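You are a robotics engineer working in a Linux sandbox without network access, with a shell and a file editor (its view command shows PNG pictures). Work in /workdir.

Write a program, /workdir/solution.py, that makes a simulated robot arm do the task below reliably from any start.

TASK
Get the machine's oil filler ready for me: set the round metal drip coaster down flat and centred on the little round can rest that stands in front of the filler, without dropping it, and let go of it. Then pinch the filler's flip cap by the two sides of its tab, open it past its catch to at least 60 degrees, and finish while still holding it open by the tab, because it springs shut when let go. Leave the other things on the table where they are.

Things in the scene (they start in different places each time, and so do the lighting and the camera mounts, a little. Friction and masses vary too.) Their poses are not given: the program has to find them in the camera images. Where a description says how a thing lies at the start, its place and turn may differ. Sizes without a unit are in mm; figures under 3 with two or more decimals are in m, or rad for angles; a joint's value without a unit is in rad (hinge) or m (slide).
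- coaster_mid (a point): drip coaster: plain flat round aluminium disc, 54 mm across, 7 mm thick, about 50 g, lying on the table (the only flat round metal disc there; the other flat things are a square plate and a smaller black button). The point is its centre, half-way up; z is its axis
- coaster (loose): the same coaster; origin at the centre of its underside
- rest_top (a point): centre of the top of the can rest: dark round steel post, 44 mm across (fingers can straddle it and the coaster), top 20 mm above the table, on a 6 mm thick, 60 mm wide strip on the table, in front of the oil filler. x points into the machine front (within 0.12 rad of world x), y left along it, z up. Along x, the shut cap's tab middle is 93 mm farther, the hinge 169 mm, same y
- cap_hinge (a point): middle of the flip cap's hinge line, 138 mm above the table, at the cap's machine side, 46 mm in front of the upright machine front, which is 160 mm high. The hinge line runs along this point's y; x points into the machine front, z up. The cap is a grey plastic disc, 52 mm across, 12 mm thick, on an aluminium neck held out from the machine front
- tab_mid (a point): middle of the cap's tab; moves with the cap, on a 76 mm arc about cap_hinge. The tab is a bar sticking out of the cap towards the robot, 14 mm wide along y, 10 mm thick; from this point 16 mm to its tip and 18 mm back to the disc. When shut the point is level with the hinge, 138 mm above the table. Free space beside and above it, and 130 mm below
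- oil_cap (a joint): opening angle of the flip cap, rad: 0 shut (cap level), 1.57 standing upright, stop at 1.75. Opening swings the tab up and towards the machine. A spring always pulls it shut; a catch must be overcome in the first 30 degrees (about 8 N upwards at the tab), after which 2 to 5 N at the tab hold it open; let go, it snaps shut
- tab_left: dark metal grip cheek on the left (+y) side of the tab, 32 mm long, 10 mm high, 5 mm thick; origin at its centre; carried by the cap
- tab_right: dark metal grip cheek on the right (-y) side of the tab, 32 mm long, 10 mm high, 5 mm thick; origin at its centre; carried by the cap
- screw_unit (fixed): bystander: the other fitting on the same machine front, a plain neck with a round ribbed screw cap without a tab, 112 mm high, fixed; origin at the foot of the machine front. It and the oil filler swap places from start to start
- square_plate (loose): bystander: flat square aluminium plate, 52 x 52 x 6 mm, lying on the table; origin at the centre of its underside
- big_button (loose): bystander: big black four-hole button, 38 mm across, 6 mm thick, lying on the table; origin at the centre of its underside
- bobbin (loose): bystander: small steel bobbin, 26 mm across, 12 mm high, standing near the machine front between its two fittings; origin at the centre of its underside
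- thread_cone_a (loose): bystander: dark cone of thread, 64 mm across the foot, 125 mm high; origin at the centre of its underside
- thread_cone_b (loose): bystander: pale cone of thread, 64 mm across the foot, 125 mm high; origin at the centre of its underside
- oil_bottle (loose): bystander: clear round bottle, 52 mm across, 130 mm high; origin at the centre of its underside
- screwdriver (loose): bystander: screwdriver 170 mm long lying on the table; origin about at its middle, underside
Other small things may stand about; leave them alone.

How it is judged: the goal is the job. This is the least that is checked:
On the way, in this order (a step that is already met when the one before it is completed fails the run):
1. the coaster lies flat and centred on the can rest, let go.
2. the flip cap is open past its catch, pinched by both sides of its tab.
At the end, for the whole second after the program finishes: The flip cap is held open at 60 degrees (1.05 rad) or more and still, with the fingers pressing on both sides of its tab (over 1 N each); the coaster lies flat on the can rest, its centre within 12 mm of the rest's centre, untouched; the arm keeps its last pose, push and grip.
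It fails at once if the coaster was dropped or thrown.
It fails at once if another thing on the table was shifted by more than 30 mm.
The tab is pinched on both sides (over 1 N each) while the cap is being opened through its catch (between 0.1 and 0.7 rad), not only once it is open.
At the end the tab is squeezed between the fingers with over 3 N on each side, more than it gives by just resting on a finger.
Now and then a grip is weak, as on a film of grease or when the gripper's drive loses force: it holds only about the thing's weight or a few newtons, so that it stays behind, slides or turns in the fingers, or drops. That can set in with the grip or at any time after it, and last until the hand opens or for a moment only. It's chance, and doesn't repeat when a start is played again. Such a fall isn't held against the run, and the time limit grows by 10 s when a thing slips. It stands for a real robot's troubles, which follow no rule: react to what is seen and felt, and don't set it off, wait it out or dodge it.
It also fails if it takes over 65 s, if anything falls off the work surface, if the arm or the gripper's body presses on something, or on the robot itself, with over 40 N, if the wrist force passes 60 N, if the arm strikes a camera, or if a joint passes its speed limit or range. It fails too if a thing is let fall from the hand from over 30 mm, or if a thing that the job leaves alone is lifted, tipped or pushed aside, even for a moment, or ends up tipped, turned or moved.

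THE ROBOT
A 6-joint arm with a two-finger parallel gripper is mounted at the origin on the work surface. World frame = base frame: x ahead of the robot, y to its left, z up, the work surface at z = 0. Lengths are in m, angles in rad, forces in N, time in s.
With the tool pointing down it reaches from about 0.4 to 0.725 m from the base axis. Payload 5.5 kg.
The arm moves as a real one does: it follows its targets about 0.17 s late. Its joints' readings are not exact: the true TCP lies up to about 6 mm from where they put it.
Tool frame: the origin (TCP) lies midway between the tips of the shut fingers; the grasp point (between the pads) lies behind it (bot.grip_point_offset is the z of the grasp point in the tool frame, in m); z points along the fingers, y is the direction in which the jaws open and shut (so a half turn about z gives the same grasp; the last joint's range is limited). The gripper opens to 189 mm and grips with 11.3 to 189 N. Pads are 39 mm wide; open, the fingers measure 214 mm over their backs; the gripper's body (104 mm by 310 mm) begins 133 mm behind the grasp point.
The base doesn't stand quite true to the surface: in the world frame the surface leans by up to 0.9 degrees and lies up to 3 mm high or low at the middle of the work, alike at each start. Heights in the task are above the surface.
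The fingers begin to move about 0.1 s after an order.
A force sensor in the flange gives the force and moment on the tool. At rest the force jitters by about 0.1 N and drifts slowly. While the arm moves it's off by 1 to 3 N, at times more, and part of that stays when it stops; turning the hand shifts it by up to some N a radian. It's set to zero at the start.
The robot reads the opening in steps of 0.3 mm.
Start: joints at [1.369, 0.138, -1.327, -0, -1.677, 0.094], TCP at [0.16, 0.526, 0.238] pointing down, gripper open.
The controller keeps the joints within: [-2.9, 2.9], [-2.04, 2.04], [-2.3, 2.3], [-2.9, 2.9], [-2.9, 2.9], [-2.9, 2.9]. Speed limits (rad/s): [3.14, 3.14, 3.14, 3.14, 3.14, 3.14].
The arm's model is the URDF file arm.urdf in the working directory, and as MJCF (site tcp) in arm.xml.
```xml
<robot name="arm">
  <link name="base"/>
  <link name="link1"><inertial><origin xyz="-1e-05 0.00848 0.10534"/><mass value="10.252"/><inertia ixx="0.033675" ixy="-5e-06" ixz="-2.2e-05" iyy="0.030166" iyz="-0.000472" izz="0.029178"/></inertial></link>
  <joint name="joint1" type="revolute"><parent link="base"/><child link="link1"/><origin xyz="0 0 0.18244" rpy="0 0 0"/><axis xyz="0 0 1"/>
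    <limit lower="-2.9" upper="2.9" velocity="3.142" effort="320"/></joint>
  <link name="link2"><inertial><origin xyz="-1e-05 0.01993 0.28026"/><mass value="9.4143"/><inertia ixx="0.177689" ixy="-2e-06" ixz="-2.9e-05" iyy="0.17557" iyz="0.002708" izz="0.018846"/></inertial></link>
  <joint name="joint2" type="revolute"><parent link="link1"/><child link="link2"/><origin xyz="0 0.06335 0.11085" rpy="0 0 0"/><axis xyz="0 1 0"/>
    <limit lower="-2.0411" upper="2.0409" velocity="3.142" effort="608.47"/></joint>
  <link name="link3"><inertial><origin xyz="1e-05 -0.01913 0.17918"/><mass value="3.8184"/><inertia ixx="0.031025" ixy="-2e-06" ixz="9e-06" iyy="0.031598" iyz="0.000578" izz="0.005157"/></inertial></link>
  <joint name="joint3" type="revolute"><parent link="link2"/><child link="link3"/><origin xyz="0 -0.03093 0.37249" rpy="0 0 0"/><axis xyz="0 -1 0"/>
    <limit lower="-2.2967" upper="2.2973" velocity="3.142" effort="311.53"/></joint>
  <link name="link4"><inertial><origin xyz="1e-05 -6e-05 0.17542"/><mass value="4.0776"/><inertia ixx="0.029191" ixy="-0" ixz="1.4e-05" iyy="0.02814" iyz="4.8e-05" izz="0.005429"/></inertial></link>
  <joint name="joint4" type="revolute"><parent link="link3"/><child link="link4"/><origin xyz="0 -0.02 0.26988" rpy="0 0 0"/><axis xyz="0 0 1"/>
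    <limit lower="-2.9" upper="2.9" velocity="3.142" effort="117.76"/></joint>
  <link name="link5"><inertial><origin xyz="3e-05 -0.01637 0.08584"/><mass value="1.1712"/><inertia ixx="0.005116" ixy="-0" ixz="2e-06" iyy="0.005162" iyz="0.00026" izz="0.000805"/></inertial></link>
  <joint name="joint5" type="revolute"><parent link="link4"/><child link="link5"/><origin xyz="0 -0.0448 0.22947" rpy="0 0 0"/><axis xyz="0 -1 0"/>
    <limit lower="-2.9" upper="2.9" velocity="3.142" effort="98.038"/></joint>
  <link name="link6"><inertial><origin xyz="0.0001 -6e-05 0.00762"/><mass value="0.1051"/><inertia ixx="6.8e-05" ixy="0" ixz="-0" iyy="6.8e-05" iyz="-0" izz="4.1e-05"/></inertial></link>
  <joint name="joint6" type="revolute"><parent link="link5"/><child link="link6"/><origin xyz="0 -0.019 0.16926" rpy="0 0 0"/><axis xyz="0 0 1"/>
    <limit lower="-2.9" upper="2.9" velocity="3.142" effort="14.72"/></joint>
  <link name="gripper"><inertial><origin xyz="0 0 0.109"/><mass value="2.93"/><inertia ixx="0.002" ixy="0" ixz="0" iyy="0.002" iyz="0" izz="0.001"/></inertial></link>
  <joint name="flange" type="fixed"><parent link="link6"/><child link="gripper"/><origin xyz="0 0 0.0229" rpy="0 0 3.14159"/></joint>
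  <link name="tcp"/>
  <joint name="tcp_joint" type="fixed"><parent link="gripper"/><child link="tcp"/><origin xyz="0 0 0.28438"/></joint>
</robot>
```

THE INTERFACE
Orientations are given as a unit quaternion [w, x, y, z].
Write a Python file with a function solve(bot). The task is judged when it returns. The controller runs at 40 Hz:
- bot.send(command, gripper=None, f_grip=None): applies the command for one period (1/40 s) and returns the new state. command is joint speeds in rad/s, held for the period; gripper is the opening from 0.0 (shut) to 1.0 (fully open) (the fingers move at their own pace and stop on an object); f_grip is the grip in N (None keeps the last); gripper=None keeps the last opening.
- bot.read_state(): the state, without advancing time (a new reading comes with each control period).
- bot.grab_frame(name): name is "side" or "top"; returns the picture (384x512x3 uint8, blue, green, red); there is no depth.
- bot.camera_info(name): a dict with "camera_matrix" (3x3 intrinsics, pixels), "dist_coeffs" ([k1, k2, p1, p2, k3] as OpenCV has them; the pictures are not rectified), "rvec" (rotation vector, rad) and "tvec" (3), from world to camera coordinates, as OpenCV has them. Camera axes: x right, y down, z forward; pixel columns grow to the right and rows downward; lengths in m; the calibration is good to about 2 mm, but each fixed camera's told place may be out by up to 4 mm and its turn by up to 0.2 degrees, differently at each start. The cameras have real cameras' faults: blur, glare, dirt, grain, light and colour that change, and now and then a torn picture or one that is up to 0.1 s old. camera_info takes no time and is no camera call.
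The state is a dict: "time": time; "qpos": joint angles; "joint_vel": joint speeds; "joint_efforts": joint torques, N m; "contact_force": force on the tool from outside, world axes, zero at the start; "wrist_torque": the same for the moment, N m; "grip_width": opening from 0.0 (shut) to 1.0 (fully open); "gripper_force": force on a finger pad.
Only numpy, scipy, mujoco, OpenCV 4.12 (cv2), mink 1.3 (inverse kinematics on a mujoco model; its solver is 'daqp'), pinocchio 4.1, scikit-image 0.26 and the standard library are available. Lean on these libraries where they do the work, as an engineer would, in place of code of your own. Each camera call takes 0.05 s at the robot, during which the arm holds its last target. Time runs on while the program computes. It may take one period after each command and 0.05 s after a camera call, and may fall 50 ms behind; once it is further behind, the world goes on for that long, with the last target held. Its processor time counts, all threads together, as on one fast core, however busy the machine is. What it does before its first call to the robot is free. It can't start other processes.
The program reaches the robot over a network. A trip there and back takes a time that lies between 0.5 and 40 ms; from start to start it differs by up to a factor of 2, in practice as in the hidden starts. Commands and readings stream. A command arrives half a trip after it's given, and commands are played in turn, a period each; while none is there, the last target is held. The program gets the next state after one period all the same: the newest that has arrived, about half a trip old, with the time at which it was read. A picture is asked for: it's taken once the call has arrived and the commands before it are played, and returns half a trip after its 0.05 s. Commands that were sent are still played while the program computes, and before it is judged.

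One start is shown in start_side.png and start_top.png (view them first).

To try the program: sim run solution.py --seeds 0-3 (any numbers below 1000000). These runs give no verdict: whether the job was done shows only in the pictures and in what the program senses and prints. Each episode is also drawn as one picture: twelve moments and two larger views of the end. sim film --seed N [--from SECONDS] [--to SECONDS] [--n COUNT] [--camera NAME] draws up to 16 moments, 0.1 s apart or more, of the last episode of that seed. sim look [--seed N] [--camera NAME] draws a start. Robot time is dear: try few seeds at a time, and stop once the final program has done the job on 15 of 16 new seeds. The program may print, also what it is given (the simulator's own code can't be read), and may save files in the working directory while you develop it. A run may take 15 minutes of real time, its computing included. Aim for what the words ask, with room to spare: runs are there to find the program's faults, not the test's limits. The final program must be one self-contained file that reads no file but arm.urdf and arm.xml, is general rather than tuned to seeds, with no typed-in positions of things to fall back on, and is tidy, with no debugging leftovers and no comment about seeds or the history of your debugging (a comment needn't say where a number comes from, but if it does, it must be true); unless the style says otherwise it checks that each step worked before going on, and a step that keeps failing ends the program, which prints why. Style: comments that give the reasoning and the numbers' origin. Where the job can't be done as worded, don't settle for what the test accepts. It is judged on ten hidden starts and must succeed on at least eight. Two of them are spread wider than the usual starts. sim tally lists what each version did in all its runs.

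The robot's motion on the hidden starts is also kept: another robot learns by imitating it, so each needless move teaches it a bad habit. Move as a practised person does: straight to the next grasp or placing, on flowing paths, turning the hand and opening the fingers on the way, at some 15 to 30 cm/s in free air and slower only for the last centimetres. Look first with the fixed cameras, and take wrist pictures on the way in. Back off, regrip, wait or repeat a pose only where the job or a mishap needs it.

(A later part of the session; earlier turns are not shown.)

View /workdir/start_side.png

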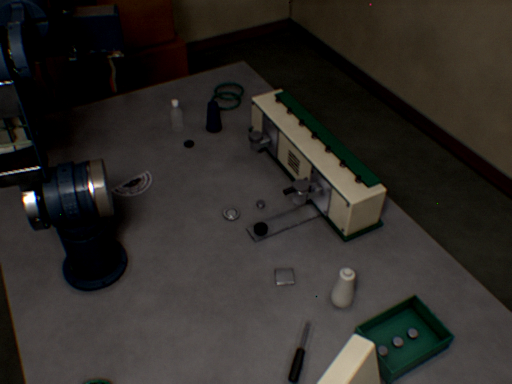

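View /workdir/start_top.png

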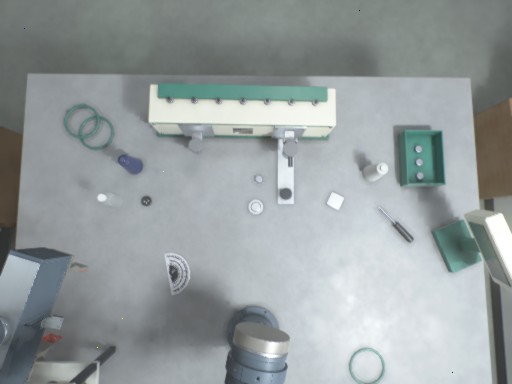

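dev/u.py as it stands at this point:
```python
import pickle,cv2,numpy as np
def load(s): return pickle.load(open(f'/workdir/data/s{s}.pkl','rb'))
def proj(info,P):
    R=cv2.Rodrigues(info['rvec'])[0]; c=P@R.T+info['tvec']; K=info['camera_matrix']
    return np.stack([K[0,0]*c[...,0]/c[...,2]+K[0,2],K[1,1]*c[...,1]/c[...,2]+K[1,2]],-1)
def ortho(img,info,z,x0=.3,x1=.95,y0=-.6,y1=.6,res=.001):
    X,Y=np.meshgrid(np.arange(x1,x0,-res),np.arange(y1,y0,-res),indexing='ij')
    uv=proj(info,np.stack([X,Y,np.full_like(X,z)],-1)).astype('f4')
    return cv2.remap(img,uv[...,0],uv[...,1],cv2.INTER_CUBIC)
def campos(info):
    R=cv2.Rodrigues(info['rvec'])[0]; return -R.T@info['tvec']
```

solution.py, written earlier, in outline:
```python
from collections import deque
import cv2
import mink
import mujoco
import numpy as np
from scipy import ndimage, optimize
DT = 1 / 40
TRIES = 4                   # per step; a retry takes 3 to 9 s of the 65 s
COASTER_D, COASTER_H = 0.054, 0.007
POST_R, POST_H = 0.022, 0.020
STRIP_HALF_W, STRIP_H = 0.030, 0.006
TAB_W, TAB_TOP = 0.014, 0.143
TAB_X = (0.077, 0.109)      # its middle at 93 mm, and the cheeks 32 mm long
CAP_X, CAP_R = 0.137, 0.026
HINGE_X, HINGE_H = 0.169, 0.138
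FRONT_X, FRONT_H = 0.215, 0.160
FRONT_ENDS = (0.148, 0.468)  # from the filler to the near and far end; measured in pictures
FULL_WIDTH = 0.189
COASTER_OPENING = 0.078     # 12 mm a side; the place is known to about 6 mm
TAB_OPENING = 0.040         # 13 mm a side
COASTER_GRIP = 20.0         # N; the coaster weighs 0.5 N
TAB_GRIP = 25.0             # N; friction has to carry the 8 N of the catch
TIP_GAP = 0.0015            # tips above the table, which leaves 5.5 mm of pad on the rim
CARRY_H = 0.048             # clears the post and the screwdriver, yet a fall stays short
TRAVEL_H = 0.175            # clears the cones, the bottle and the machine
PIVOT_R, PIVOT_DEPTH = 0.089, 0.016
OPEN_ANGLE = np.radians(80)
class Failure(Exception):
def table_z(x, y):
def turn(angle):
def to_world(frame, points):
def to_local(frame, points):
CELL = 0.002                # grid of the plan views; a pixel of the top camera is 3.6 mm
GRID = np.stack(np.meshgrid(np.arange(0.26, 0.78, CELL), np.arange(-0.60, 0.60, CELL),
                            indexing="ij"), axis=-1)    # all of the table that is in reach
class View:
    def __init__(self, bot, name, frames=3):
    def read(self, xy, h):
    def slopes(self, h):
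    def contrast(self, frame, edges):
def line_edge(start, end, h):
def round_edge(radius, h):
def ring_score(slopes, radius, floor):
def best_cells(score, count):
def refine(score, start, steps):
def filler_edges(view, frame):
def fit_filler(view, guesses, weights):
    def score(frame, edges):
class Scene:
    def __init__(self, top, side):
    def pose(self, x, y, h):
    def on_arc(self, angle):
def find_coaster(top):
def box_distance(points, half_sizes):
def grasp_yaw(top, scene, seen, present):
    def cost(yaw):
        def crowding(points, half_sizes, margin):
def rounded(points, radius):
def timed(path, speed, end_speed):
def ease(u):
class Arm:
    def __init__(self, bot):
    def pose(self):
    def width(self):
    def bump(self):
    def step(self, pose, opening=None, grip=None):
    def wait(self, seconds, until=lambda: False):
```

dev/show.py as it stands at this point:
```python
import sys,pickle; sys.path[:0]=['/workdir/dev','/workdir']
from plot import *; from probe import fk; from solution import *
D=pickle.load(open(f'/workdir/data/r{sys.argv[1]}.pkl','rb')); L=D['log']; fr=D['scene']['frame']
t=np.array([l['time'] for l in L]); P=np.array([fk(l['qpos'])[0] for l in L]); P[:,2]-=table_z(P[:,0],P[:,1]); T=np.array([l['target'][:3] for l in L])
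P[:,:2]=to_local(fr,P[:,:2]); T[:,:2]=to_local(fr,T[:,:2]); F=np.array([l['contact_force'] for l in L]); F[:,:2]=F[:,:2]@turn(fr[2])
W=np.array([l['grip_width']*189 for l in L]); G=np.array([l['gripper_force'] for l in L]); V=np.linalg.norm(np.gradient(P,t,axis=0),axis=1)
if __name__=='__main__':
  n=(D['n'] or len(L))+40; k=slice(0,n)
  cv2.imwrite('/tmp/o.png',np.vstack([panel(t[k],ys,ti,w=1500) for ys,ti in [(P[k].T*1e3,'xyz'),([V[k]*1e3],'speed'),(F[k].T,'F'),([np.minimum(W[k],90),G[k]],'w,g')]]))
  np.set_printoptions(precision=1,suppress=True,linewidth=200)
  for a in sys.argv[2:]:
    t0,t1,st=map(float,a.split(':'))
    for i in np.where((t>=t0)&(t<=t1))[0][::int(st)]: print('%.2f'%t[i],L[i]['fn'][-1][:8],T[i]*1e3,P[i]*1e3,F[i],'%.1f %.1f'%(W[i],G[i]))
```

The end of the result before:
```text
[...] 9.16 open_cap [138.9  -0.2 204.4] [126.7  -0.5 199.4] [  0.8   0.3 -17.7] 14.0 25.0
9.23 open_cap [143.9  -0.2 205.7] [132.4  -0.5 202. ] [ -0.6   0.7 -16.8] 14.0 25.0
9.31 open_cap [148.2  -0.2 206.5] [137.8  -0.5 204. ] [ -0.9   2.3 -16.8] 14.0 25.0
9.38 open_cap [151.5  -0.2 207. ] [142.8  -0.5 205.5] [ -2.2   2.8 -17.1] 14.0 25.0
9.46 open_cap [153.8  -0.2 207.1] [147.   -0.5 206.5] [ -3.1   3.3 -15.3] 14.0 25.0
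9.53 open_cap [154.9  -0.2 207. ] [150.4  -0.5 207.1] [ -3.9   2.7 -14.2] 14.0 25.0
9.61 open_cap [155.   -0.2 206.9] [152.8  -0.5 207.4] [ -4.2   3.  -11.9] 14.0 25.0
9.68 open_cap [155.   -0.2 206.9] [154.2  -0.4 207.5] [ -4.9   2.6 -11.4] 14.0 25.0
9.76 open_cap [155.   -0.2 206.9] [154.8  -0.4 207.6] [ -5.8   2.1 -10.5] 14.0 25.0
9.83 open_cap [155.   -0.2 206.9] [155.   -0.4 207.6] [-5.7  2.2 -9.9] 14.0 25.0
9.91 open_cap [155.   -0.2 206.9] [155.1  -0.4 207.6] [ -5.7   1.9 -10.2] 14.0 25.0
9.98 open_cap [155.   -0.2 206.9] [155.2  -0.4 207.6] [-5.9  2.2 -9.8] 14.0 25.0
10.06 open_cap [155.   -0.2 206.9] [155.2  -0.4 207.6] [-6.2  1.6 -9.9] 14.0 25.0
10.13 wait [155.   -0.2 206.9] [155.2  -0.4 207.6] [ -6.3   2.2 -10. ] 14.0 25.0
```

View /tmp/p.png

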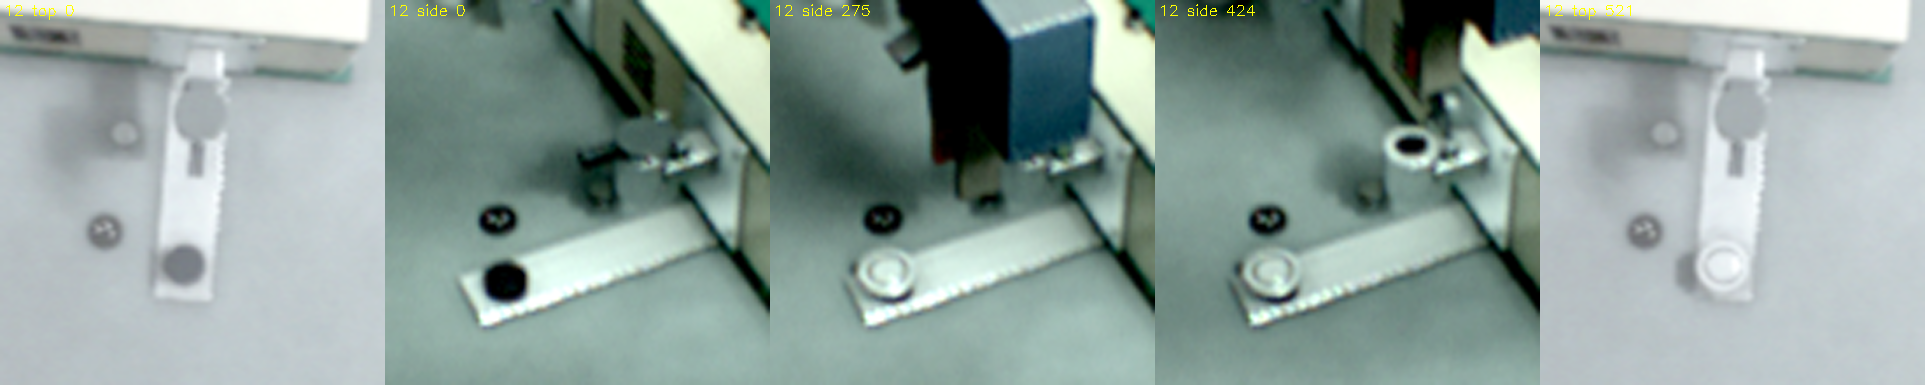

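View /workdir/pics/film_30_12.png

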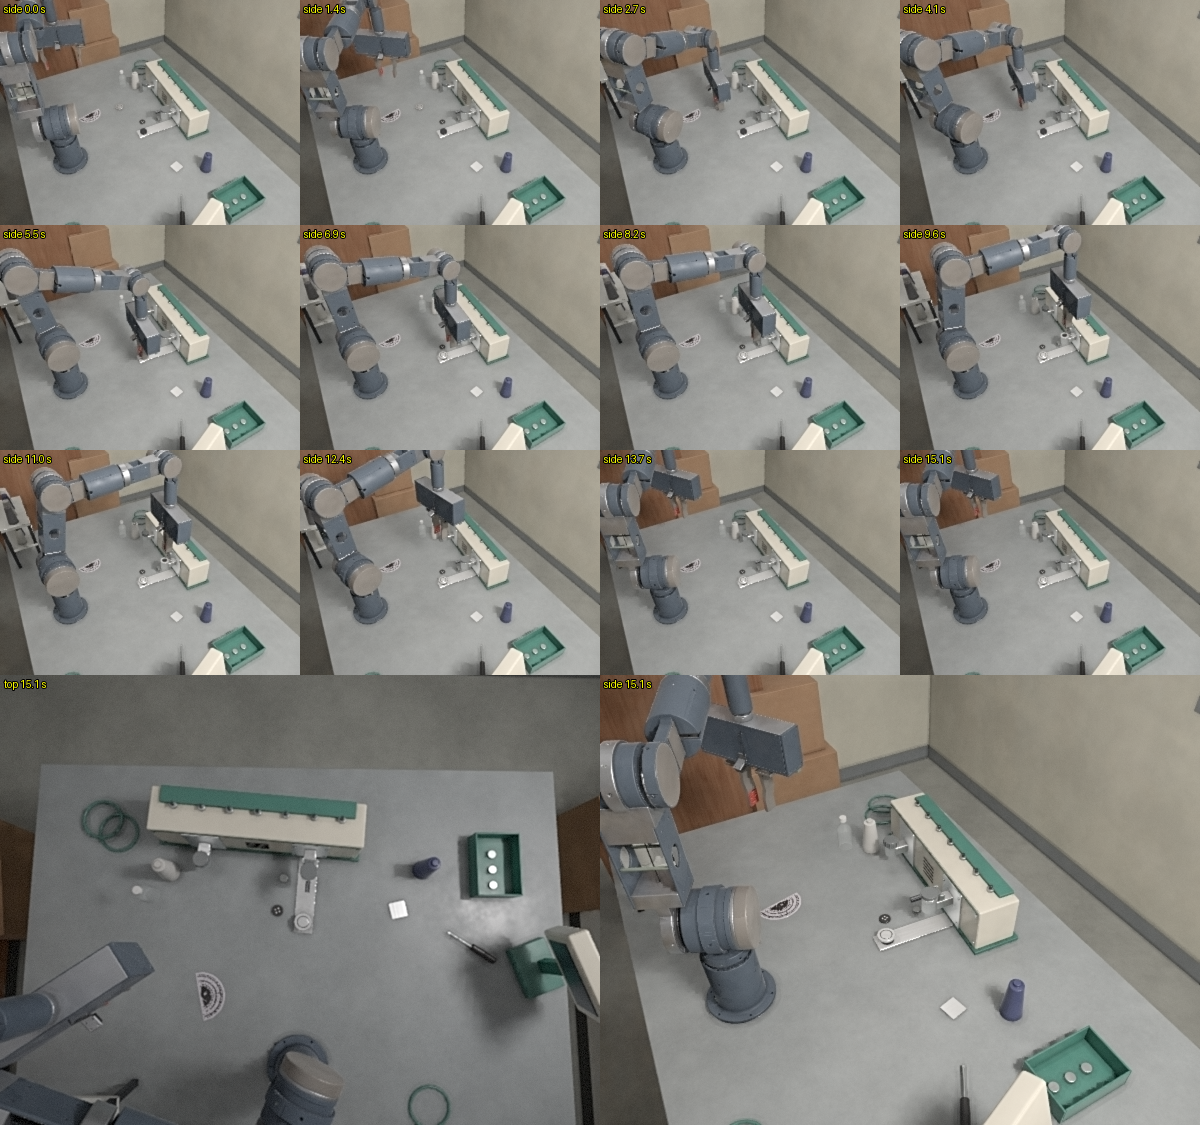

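```bash
cd /workdir; sim look --seed 11 --camera top; python -c "
import cv2,glob,os,pickle,numpy as np
f=max(glob.glob('pics/look*'),key=os.path.getmtime); i=cv2.imread(f); print(f,i.shape); d=pickle.load(open('data/s11.pkl','rb')); print(i.mean(),d['top'][0].mean()); print(cv2.imread('pics/look_2.png').shape)
if i.shape==d['top'][0].shape: print(np.abs(i.astype(int)-d['top'][0]).mean())"
```

```text
picture: /workdir/pics/look_3.png
pics/look_3.png (384, 512, 3)
192.94918145073785 192.94918145073785
(384, 512, 3)
0.0
```

```bash
cd /workdir; mkdir -p data/look; time (for s in $(seq 100 219); do f=$(sim look --seed $s --camera top | awk '/picture/{print $2}'); [ -z "$f" ] && break; mv $f data/look/t$s.png; done); ls data/look | wc -l
cat > dev/stress.py <<'E'
import sys,glob; sys.path[:0]=['/workdir/dev','/workdir']
from u import load; from solution import *
I=[load(s)['top_info'] for s in range(24)]; info=dict(I[0],rvec=np.mean([i['rvec'] for i in I],0),tvec=np.mean([i['tvec'] for i in I],0))
class B:
    def __init__(s,f): s.f=f
    def camera_info(s,n): return info
    def grab_frame(s,n): return s.f
R=[]
for fn in sorted(glob.glob('/workdir/data/look/t*.png')):
    top=View(B(cv2.imread(fn)),'top',1)
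    discs=best_cells(ring_score(top.slopes(POST_H),POST_R,.03),4); res=[fit_filler(top,[np.r_[d,y] for y in np.arange(-.24,.25,.015)],[2,1,1,1,1]) for d in discs]
    o=np.argsort([-r[1] for r in res]); f,c=res[o[0]]
    sl=top.slopes(COASTER_H); gr=np.sqrt(np.median((sl**2).sum(0)))+1e-3
    sc=sum(w*ring_score(sl,r,gr) for r,w in ((.027,-1),(.0195,.5),(.014,-.5))); pk=np.sort(sc[sc==cv2.dilate(sc,np.ones((15,15),'u1'))])[::-1]; p=best_cells(sc,1)[0]
    l,r=top.contrast(f,[line_edge((FRONT_X,.2),(FRONT_X,.44),FRONT_H),line_edge((FRONT_X,-.44),(FRONT_X,-.2),FRONT_H)])
    R.append([int(fn[-7:-4]),*f,o[0],c,res[o[1]][1],pk[0],pk[1],*p,*to_local(f,p),max(l,r),min(l,r)])
R=np.array(R); np.set_printoptions(precision=3,suppress=True,linewidth=200)
print('seed x y yaw rank c c2 coaster second cx cy lx ly side other'); print(R.min(0)); print(R.max(0))
for k,sg in [(5,1),(7,1),(8,-1),(11,-1),(13,1)]: print(k); print(R[np.argsort(sg*R[:,k])[:5]])
np.save('/workdir/data/stress.npy',R)
E
python dev/stress.py
```

```text
120
seed x y yaw rank c c2 coaster second cx cy lx ly side other
[100.      0.395  -0.3    -0.154   0.      0.136   0.044   1.106   0.718   0.328  -0.464  -0.146  -0.722   0.012  -0.04 ]
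[219.      0.539   0.317   0.159   1.      0.469   0.235   1.965   1.066   0.62    0.496   0.17    0.689   0.477   0.121]
5
[[115.      0.52   -0.139   0.159   0.      0.136   0.11    1.398   0.844   0.62   -0.4     0.057  -0.274   0.018  -0.005]
 [168.      0.435  -0.211   0.095   0.      0.221   0.089   1.679   0.837   0.546  -0.056   0.125   0.144   0.022   0.008]
 [197.      0.437  -0.161   0.095   0.      0.223   0.111   1.767   0.919   0.564   0.304   0.17    0.451   0.051   0.015]
 [108.      0.484  -0.203   0.017   0.      0.224   0.08    1.818   1.015   0.4    -0.022  -0.081   0.183   0.012   0.002]
 [198.      0.468   0.213   0.033   0.      0.236   0.063   1.578   1.016   0.462   0.302  -0.003   0.089   0.297  -0.016]]
7
[[118.      0.474  -0.164  -0.025   0.      0.256   0.116   1.106   0.747   0.366   0.428  -0.123   0.589   0.167   0.001]
 [133.      0.478  -0.226   0.047   0.      0.275   0.097   1.182   0.83    0.544   0.05    0.079   0.272   0.365  -0.005]
 [186.      0.462  -0.125   0.039   0.      0.381   0.124   1.309   0.874   0.378  -0.382  -0.094  -0.253   0.36    0.04 ]
 [115.      0.52   -0.139   0.159   0.      0.136   0.11    1.398   0.844   0.62   -0.4     0.057  -0.274   0.018  -0.005]
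 [208.      0.458  -0.185  -0.032   0.      0.253   0.083   1.423   0.984   0.506   0.496   0.026   0.682   0.064  -0.003]]
8
[[145.      0.459  -0.116   0.001   0.      0.33    0.112   1.869   1.066   0.342  -0.268  -0.117  -0.152   0.018   0.014]
 [200.      0.489   0.096  -0.058   0.      0.374   0.085   1.779   1.038   0.428   0.236  -0.069   0.136   0.313  -0.   ]
 [164.      0.47   -0.112  -0.069   0.      0.356   0.076   1.794   1.03    0.578   0.258   0.082   0.376   0.255  -0.004]
 [198.      0.468   0.213   0.033   0.      0.236   0.063   1.578   1.016   0.462   0.302  -0.003   0.089   0.297  -0.016]
 [108.      0.484  -0.203   0.017   0.      0.224   0.08    1.818   1.015   0.4    -0.022  -0.081   0.183   0.012   0.002]]
11
[[197.      0.437  -0.161   0.095   0.      0.223   0.111   1.767   0.919   0.564   0.304   0.17    0.451   0.051   0.015]
 [143.      0.422  -0.198   0.061   1.      0.391   0.092   1.704   0.796   0.536   0.096   0.132   0.286   0.357  -0.021]
 [139.      0.47   -0.17   -0.124   0.      0.258   0.127   1.678   0.842   0.574  -0.352   0.126  -0.168   0.454  -0.021]
 [168.      0.435  -0.211   0.095   0.      0.221   0.089   1.679   0.837   0.546  -0.056   0.125   0.144   0.022   0.008]
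 [187.      0.441   0.208  -0.016   0.      0.319   0.142   1.895   0.941   0.566   0.296   0.123   0.09    0.429   0.01 ]]
13
[[108.      0.484  -0.203   0.017   0.      0.224   0.08    1.818   1.015   0.4    -0.022  -0.081   0.183   0.012   0.002]
 [209.      0.413  -0.187  -0.154   0.      0.286   0.125   1.678   0.866   0.374  -0.456   0.002  -0.272   0.015   0.002]
 [115.      0.52   -0.139   0.159   0.      0.136   0.11    1.398   0.844   0.62   -0.4     0.057  -0.274   0.018  -0.005]
 [145.      0.459  -0.116   0.001   0.      0.33    0.112   1.869   1.066   0.342  -0.268  -0.117  -0.152   0.018   0.014]
 [168.      0.435  -0.211   0.095   0.      0.221   0.089   1.679   0.837   0.546  -0.056   0.125   0.144   0.022   0.008]]

real	3m57.327s
user	0m4.281s
sys	0m1.103s
```

```bash
cd /workdir; python -c "
import cv2,numpy as np
S=[115,168,197,108,118,133,186,208,145,209,187,198]
im=[cv2.imread(f'data/look/t{s}.png') for s in S]
for i,s in zip(im,S): cv2.putText(i,str(s),(5,20),0,.7,(0,0,255),2)
cv2.imwrite('/tmp/o.png',np.vstack([np.hstack(im[k:k+4]) for k in (0,4,8)]))"
```

View /tmp/o.png

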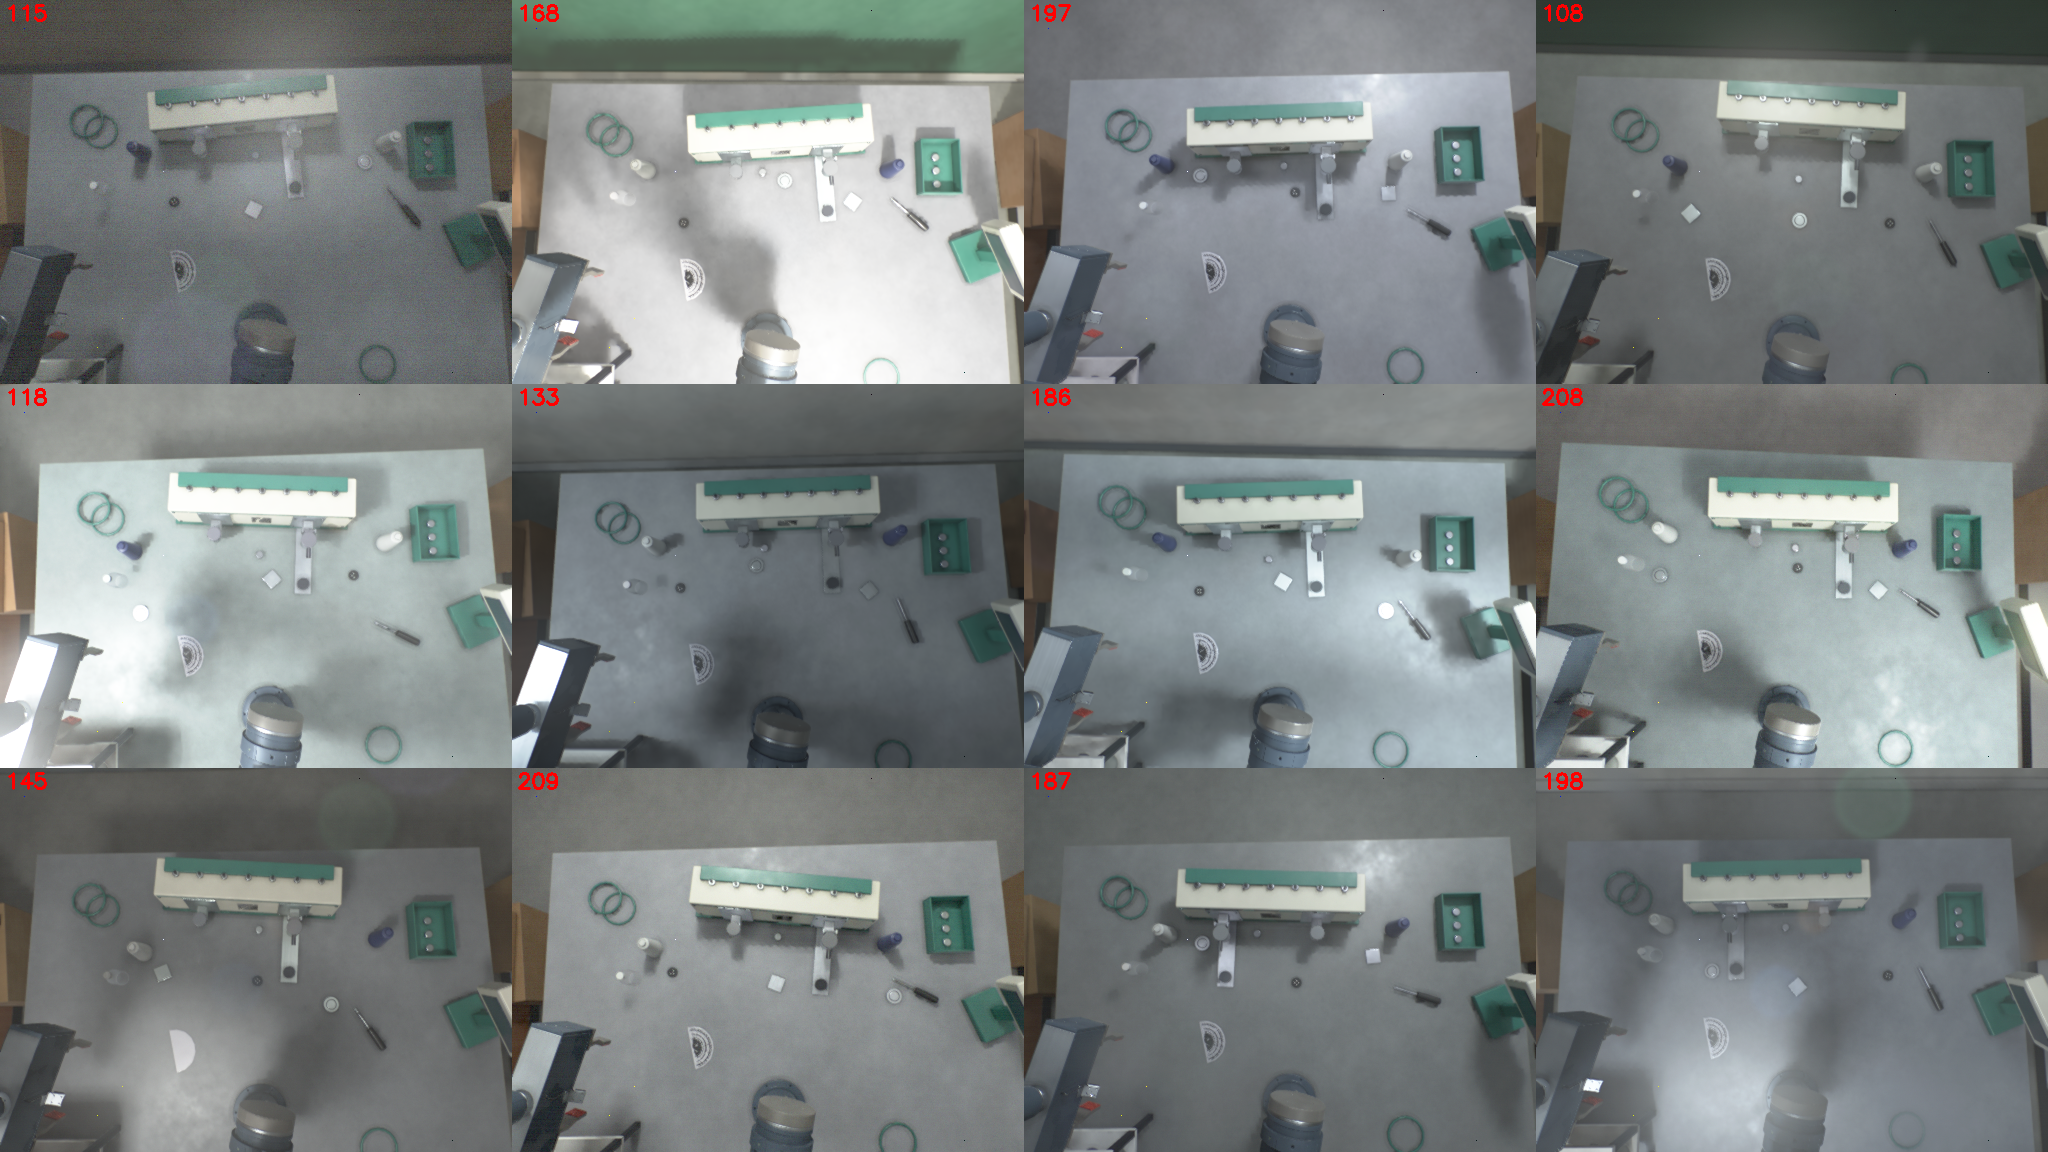

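```bash
cd /workdir; (sed '/^def solve/,$d' solution.py; cat <<'E'
def solve(bot):
    top, side = View(bot, "top"), View(bot, "side")
    sc = Scene(top, side); arm = Arm(bot)
    def go(v,g,w,**k):
        for p in arm.route(v,g,**k): arm.step(p,w)
        arm.wait(.3)
    def creep(name,d,n):
        for i in range(n):
            arm.step(arm.target+np.r_[d,0]*DT)
            if np.linalg.norm(arm.bump)>3.5 and i>6: break
        p=arm.pose; print(name,'touch' if i<n-1 else 'free',(to_local(sc.frame,p[:2])*1e3).round(1),round(p[2]*1e3,1),arm.bump.round(1),arm.state['wrist_torque'].round(2),round(arm.width*1e3)); arm.halt()
    q=np.array([0,0,0,np.pi/2])
    g=sc.pose(.085,-.42,.02)+q
    go([np.array([.42,.1,.22,0]),at_height(g,.2)],g,.013,radius=.1); creep('body end',(0,0,-.007),105)
    g=sc.pose(.105,-.42,.042)+q
    go([at_height(arm.target,.045)],g,.13); creep('slide',(0,0,-.007),225)
    g=sc.pose(.145,-.43,.003)
    go([sc.pose(.06,-.42,.07)+q,sc.pose(.06,-.43,.08)],sc.pose(.12,-.43,.06),.013,speed=.1); go([],g,.013); creep('front',np.r_[turn(sc.frame[2])[:,0]*.007,0],225)
    go([],sc.pose(.12,-.43,.02),.013)
E
) > dev/probe2.py; sim run dev/probe2.py --seeds 18
```

```text
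seed 18: ran (21.44 s)
  peaks (forces smoothed over 0.04 s; joint_speed as a share of its limit): {'wrist_N': 12.26, 'joint_speed': 0.76}
  printed:
    body end touch [  85.5 -420. ] 7.3 [-1.4  0.3  5.2] [ 0.09 -0.44  0.06] 13
    slide touch [ 105.4 -420.4] 21.6 [-5.  -0.5  7.3] [-0.09  0.02 -0.06] 130
    front touch [ 177.6 -429.9] 3.4 [-3.6  1.6  2.3] [0.19 0.55 0.12] 13
seed 18 drawn, picture: /workdir/pics/film_31_18.png
1 run
```

```bash
cd /workdir; python -c "
import cv2,numpy as np
np.set_printoptions(precision=3,suppress=True,linewidth=200)
R=np.load('data/stress.npy'); R=R[np.argsort(-R[:,11])][:18]; print(R[:,[0,1,2,3,9,10,11,12]])
im=[]
for r in R[:12]:
    i=cv2.imread('data/look/t%d.png'%r[0]); u=256-r[10]*275; v=330-r[9]*275
    p=cv2.resize(cv2.getRectSubPix(i,(100,100),(u,v-10)),None,fx=4,fy=4,interpolation=cv2.INTER_CUBIC); cv2.putText(p,'%d'%r[0],(5,20),0,.7,(0,0,255),2); im.append(p)
cv2.imwrite('/tmp/o.png',np.vstack([np.hstack(im[k:k+4]) for k in (0,4,8)]))"
```

View /tmp/o.png

```text
[[197.      0.437  -0.161   0.095   0.564   0.304   0.17    0.451]
 [143.      0.422  -0.198   0.061   0.536   0.096   0.132   0.286]
 [139.      0.47   -0.17   -0.124   0.574  -0.352   0.126  -0.168]
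 [168.      0.435  -0.211   0.095   0.546  -0.056   0.125   0.144]
 [187.      0.441   0.208  -0.016   0.566   0.296   0.123   0.09 ]
 [157.      0.409  -0.104  -0.079   0.506  -0.41    0.121  -0.298]
 [163.      0.45   -0.185   0.11    0.556  -0.064   0.118   0.109]
 [166.      0.459   0.26   -0.082   0.548  -0.034   0.112  -0.286]
 [211.      0.499   0.079   0.014   0.606   0.342   0.111   0.261]
 [188.      0.46    0.153   0.061   0.554   0.248   0.099   0.089]
 [160.      0.488   0.142   0.01    0.584   0.406   0.099   0.263]
 [176.      0.437  -0.159   0.063   0.528  -0.04    0.099   0.113]
 [213.      0.44    0.286  -0.057   0.524   0.052   0.098  -0.229]
 [144.      0.4    -0.122  -0.079   0.48   -0.34    0.097  -0.211]
 [194.      0.501   0.157   0.019   0.582   0.29    0.083   0.131]
 [164.      0.47   -0.112  -0.069   0.578   0.258   0.082   0.376]
 [110.      0.473   0.183   0.015   0.556   0.048   0.081  -0.137]
 [133.      0.478  -0.226   0.047   0.544   0.05    0.079   0.272]]
```

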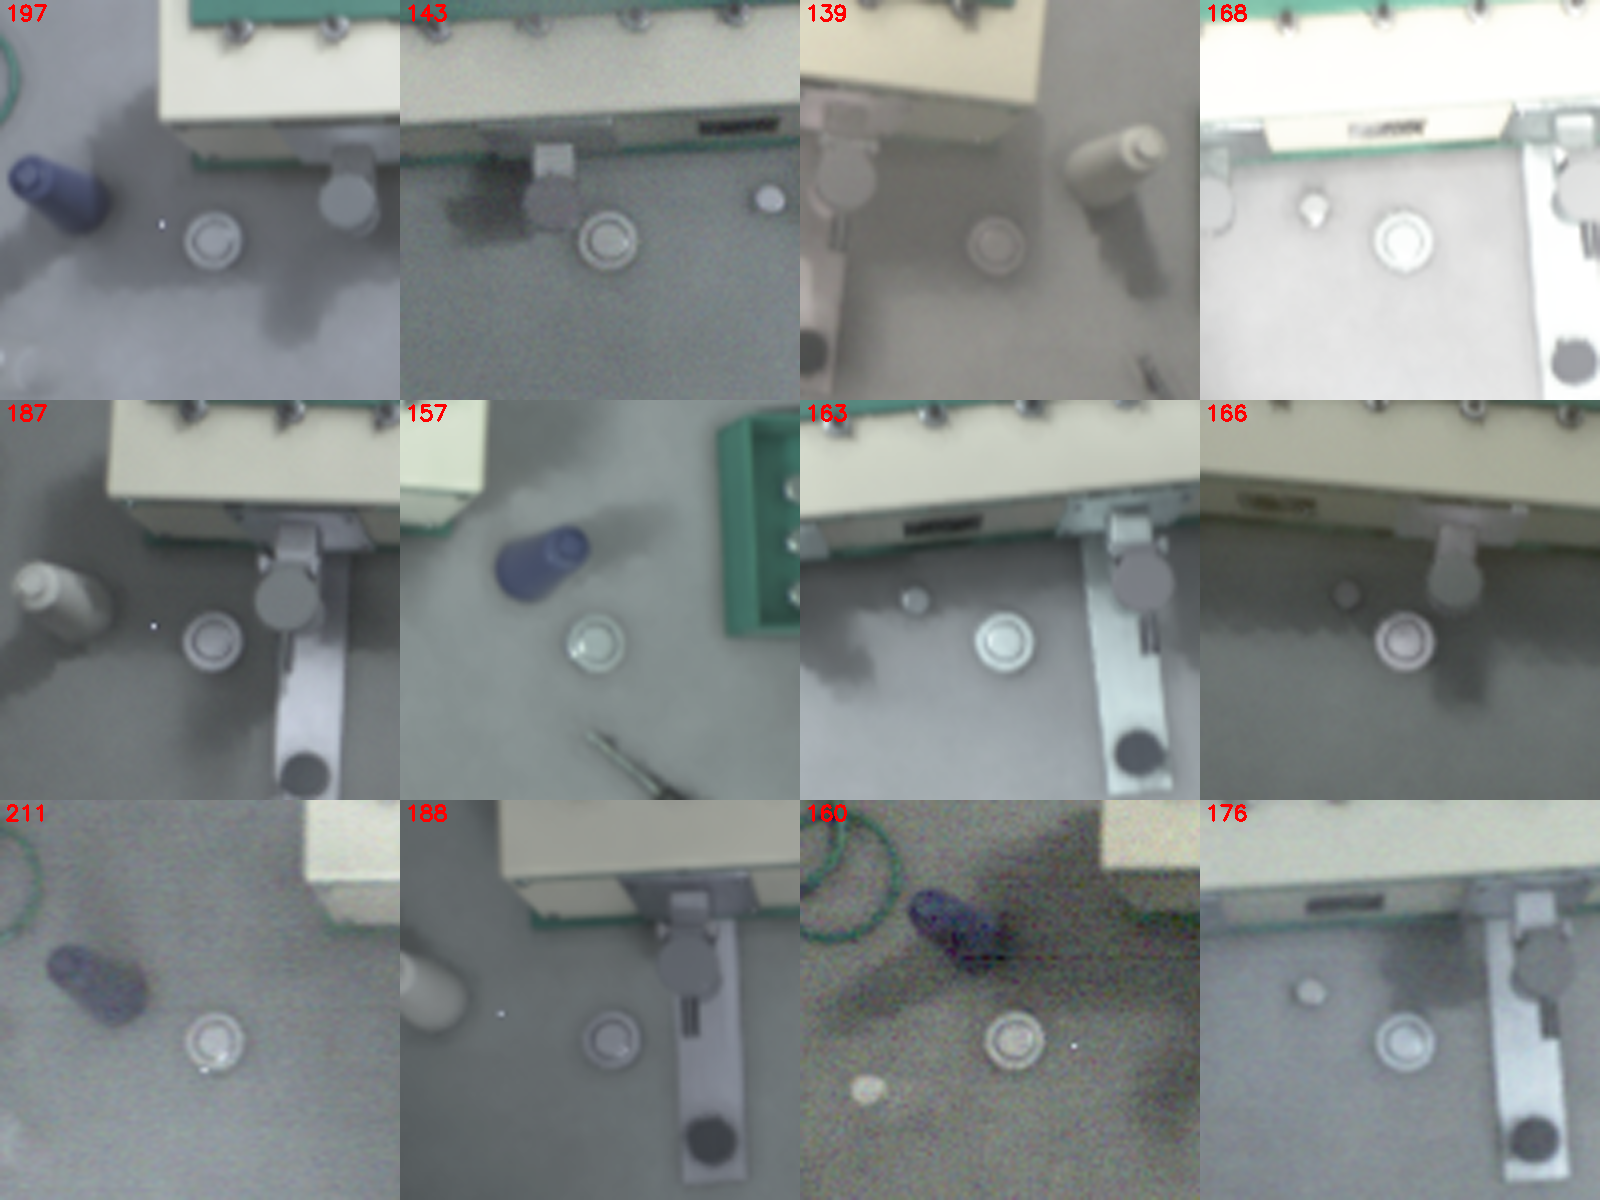

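```bash
cd /workdir; cat > /tmp/a.py <<'E'
import sys,glob; sys.path[:0]=['/workdir/dev','/workdir']
from u import load,proj; from solution import *
np.set_printoptions(precision=2,suppress=True,linewidth=200)
class B:
    def __init__(s,d): s.d=d; s.i=0
    def camera_info(s,n): return s.d[n+'_info']
    def grab_frame(s,n): s.i+=1; return s.d[n][s.i%len(s.d[n])]
A=[[],[],[],[]]
for s in range(24):
    b=B(load(s)); top,side=View(b,'top'),View(b,'side'); sc=Scene(top,side); sg=np.sign(sc.ends.sum())
    G=np.stack(np.meshgrid(np.arange(.25,.05,-.0005),sg*np.arange(.42,.22,-.0005),indexing='ij'),-1)
    i=top.read(to_world(sc.frame+np.r_[sc.top_error,0],G),.112); A[0].append(i-np.median(i))
    X,H=np.meshgrid(np.arange(.05,.25,.0005),np.arange(.2,0,-.0005))
    for k,y in [(1,sg*.32),(2,0)]:
        if (k==1 and sg>0) or (k==2 and sg<0): continue
        i=side.read(to_world(sc.from_side,np.dstack([X,X*0+y])),H); A[k].append((i-np.median(i))/i.std()*.3)
o=np.hstack([np.clip(128+np.mean(a,0)[:400,:400]*200,0,255) for a in A[:3]]).astype('u1')
for k in range(0,1200,100): o[::4,k]=255
for k in range(0,400,100): o[k,::4]=255
cv2.imwrite('/tmp/o.png',cv2.resize(o,None,fx=1.5,fy=1.5))
I=[load(s)['top_info'] for s in range(24)]; info=dict(I[0],rvec=np.mean([i['rvec'] for i in I],0),tvec=np.mean([i['tvec'] for i in I],0))
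R=np.load('data/stress.npy'); T=[];F=[]
for r in R:
    top=View(B(dict(top_info=info,top=[cv2.imread('data/look/t%d.png'%r[0])])),'top',1)
    sl=top.slopes(COASTER_H); gr=np.sqrt(np.median((sl**2).sum(0)))+1e-3
    M=[w*ring_score(sl,rr,gr) for rr,w in ((.027,-1),(.0195,1),(.014,-1))]; sc=M[0]+.5*(M[1]+M[2])
    for k,p in enumerate(best_cells(sc,6)):
        ij=tuple(np.round((p-GRID[0,0])/CELL).astype(int)); (F if k else T).append([r[0],*p,*to_local(r[1:4],p),*[m[ij] for m in M],sc[ij]])
T=np.array(T);F=np.array(F); print(T[np.argsort(T[:,-1])[:10]]); print(F[np.argsort(-F[:,-1])[:20]]); print(F[np.argsort(-F[:,5])[:10]])
E
python /tmp/a.py
```

View /tmp/o.png

```text
[[118.     0.37   0.43  -0.12   0.59   0.94   0.2    0.14   1.11]
 [133.     0.54   0.05   0.08   0.27   0.64   0.48   0.6    1.18]
 [186.     0.38  -0.38  -0.09  -0.25   0.99   0.36   0.27   1.31]
 [115.     0.62  -0.4    0.06  -0.27   0.92   0.32   0.64   1.4 ]
 [208.     0.51   0.5    0.03   0.68   0.9    0.39   0.65   1.42]
 [212.     0.5   -0.31   0.06  -0.17   0.85   0.49   0.69   1.44]
 [131.     0.45   0.35  -0.03   0.16   0.82   0.57   0.68   1.44]
 [203.     0.34  -0.39  -0.07  -0.55   0.95   0.35   0.78   1.52]
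 [218.     0.47  -0.45  -0.07  -0.27   0.92   0.41   0.8    1.53]
 [117.     0.46   0.03  -0.03   0.23   0.96   0.41   0.75   1.54]]
[[145.     0.43   0.5   -0.02   0.61   0.87   0.84  -0.45   1.07]
 [200.     0.49   0.55  -0.02   0.46   0.87   0.55  -0.2    1.04]
 [164.     0.56   0.46   0.05   0.57   0.84   0.78  -0.4    1.03]
 [198.     0.52   0.51   0.06   0.3    0.83   0.82  -0.44   1.02]
 [108.     0.66  -0.24   0.17  -0.04   0.94   0.07   0.08   1.02]
 [214.     0.66  -0.15   0.22  -0.01   0.57   0.17   0.69   1.  ]
 [206.     0.41   0.49  -0.07   0.72   0.86   0.5   -0.22   1.  ]
 [150.     0.53   0.54   0.04   0.28   0.78   0.57  -0.15   0.99]
 [208.     0.62  -0.22   0.16  -0.03   0.78   0.21   0.19   0.98]
 [180.     0.62  -0.51   0.12  -0.32   0.71  -0.2    0.74   0.98]
 [124.     0.67   0.28   0.17   0.03   0.91   0.08   0.04   0.97]
 [199.     0.65  -0.55   0.15  -0.31   0.72  -0.33   0.81   0.97]
 [128.     0.47   0.55  -0.03   0.46   0.87   0.41  -0.23   0.96]
 [103.     0.51   0.56   0.09   0.31   0.83   0.81  -0.54   0.96]
 [119.     0.55   0.51   0.07   0.43   0.86   0.25  -0.07   0.96]
 [152.     0.67   0.29   0.17   0.03   0.95  -0.05   0.07   0.96]
 [180.     0.45   0.55  -0.09   0.74   0.72   0.89  -0.42   0.96]
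 [108.     0.6   -0.54   0.11  -0.34   0.69  -0.21   0.73   0.95]
 [102.     0.6    0.55   0.14   0.61   0.65  -0.22   0.8    0.94]
 [203.     0.47   0.53   0.03   0.37   0.84   0.48  -0.28   0.94]]
[[187.     0.61   0.23   0.16   0.02   0.97  -0.03  -0.02   0.94]
 [126.     0.62   0.18   0.17   0.01   0.95  -0.03  -0.11   0.88]
 [152.     0.67   0.29   0.17   0.03   0.95  -0.05   0.07   0.96]
 [175.     0.62  -0.17   0.17  -0.34   0.94  -0.46   0.17   0.79]
 [108.     0.66  -0.24   0.17  -0.04   0.94   0.07   0.08   1.02]
 [187.     0.6   -0.13   0.17  -0.34   0.94  -0.41   0.22   0.84]
 [114.     0.71   0.24   0.18   0.03   0.93   0.09  -0.18   0.89]
 [155.     0.65   0.1    0.18   0.33   0.92  -0.42   0.22   0.82]
 [159.     0.63   0.2    0.17   0.32   0.92  -0.45   0.34   0.86]
 [204.     0.55  -0.01   0.19  -0.31   0.92  -0.45   0.09   0.74]]
```

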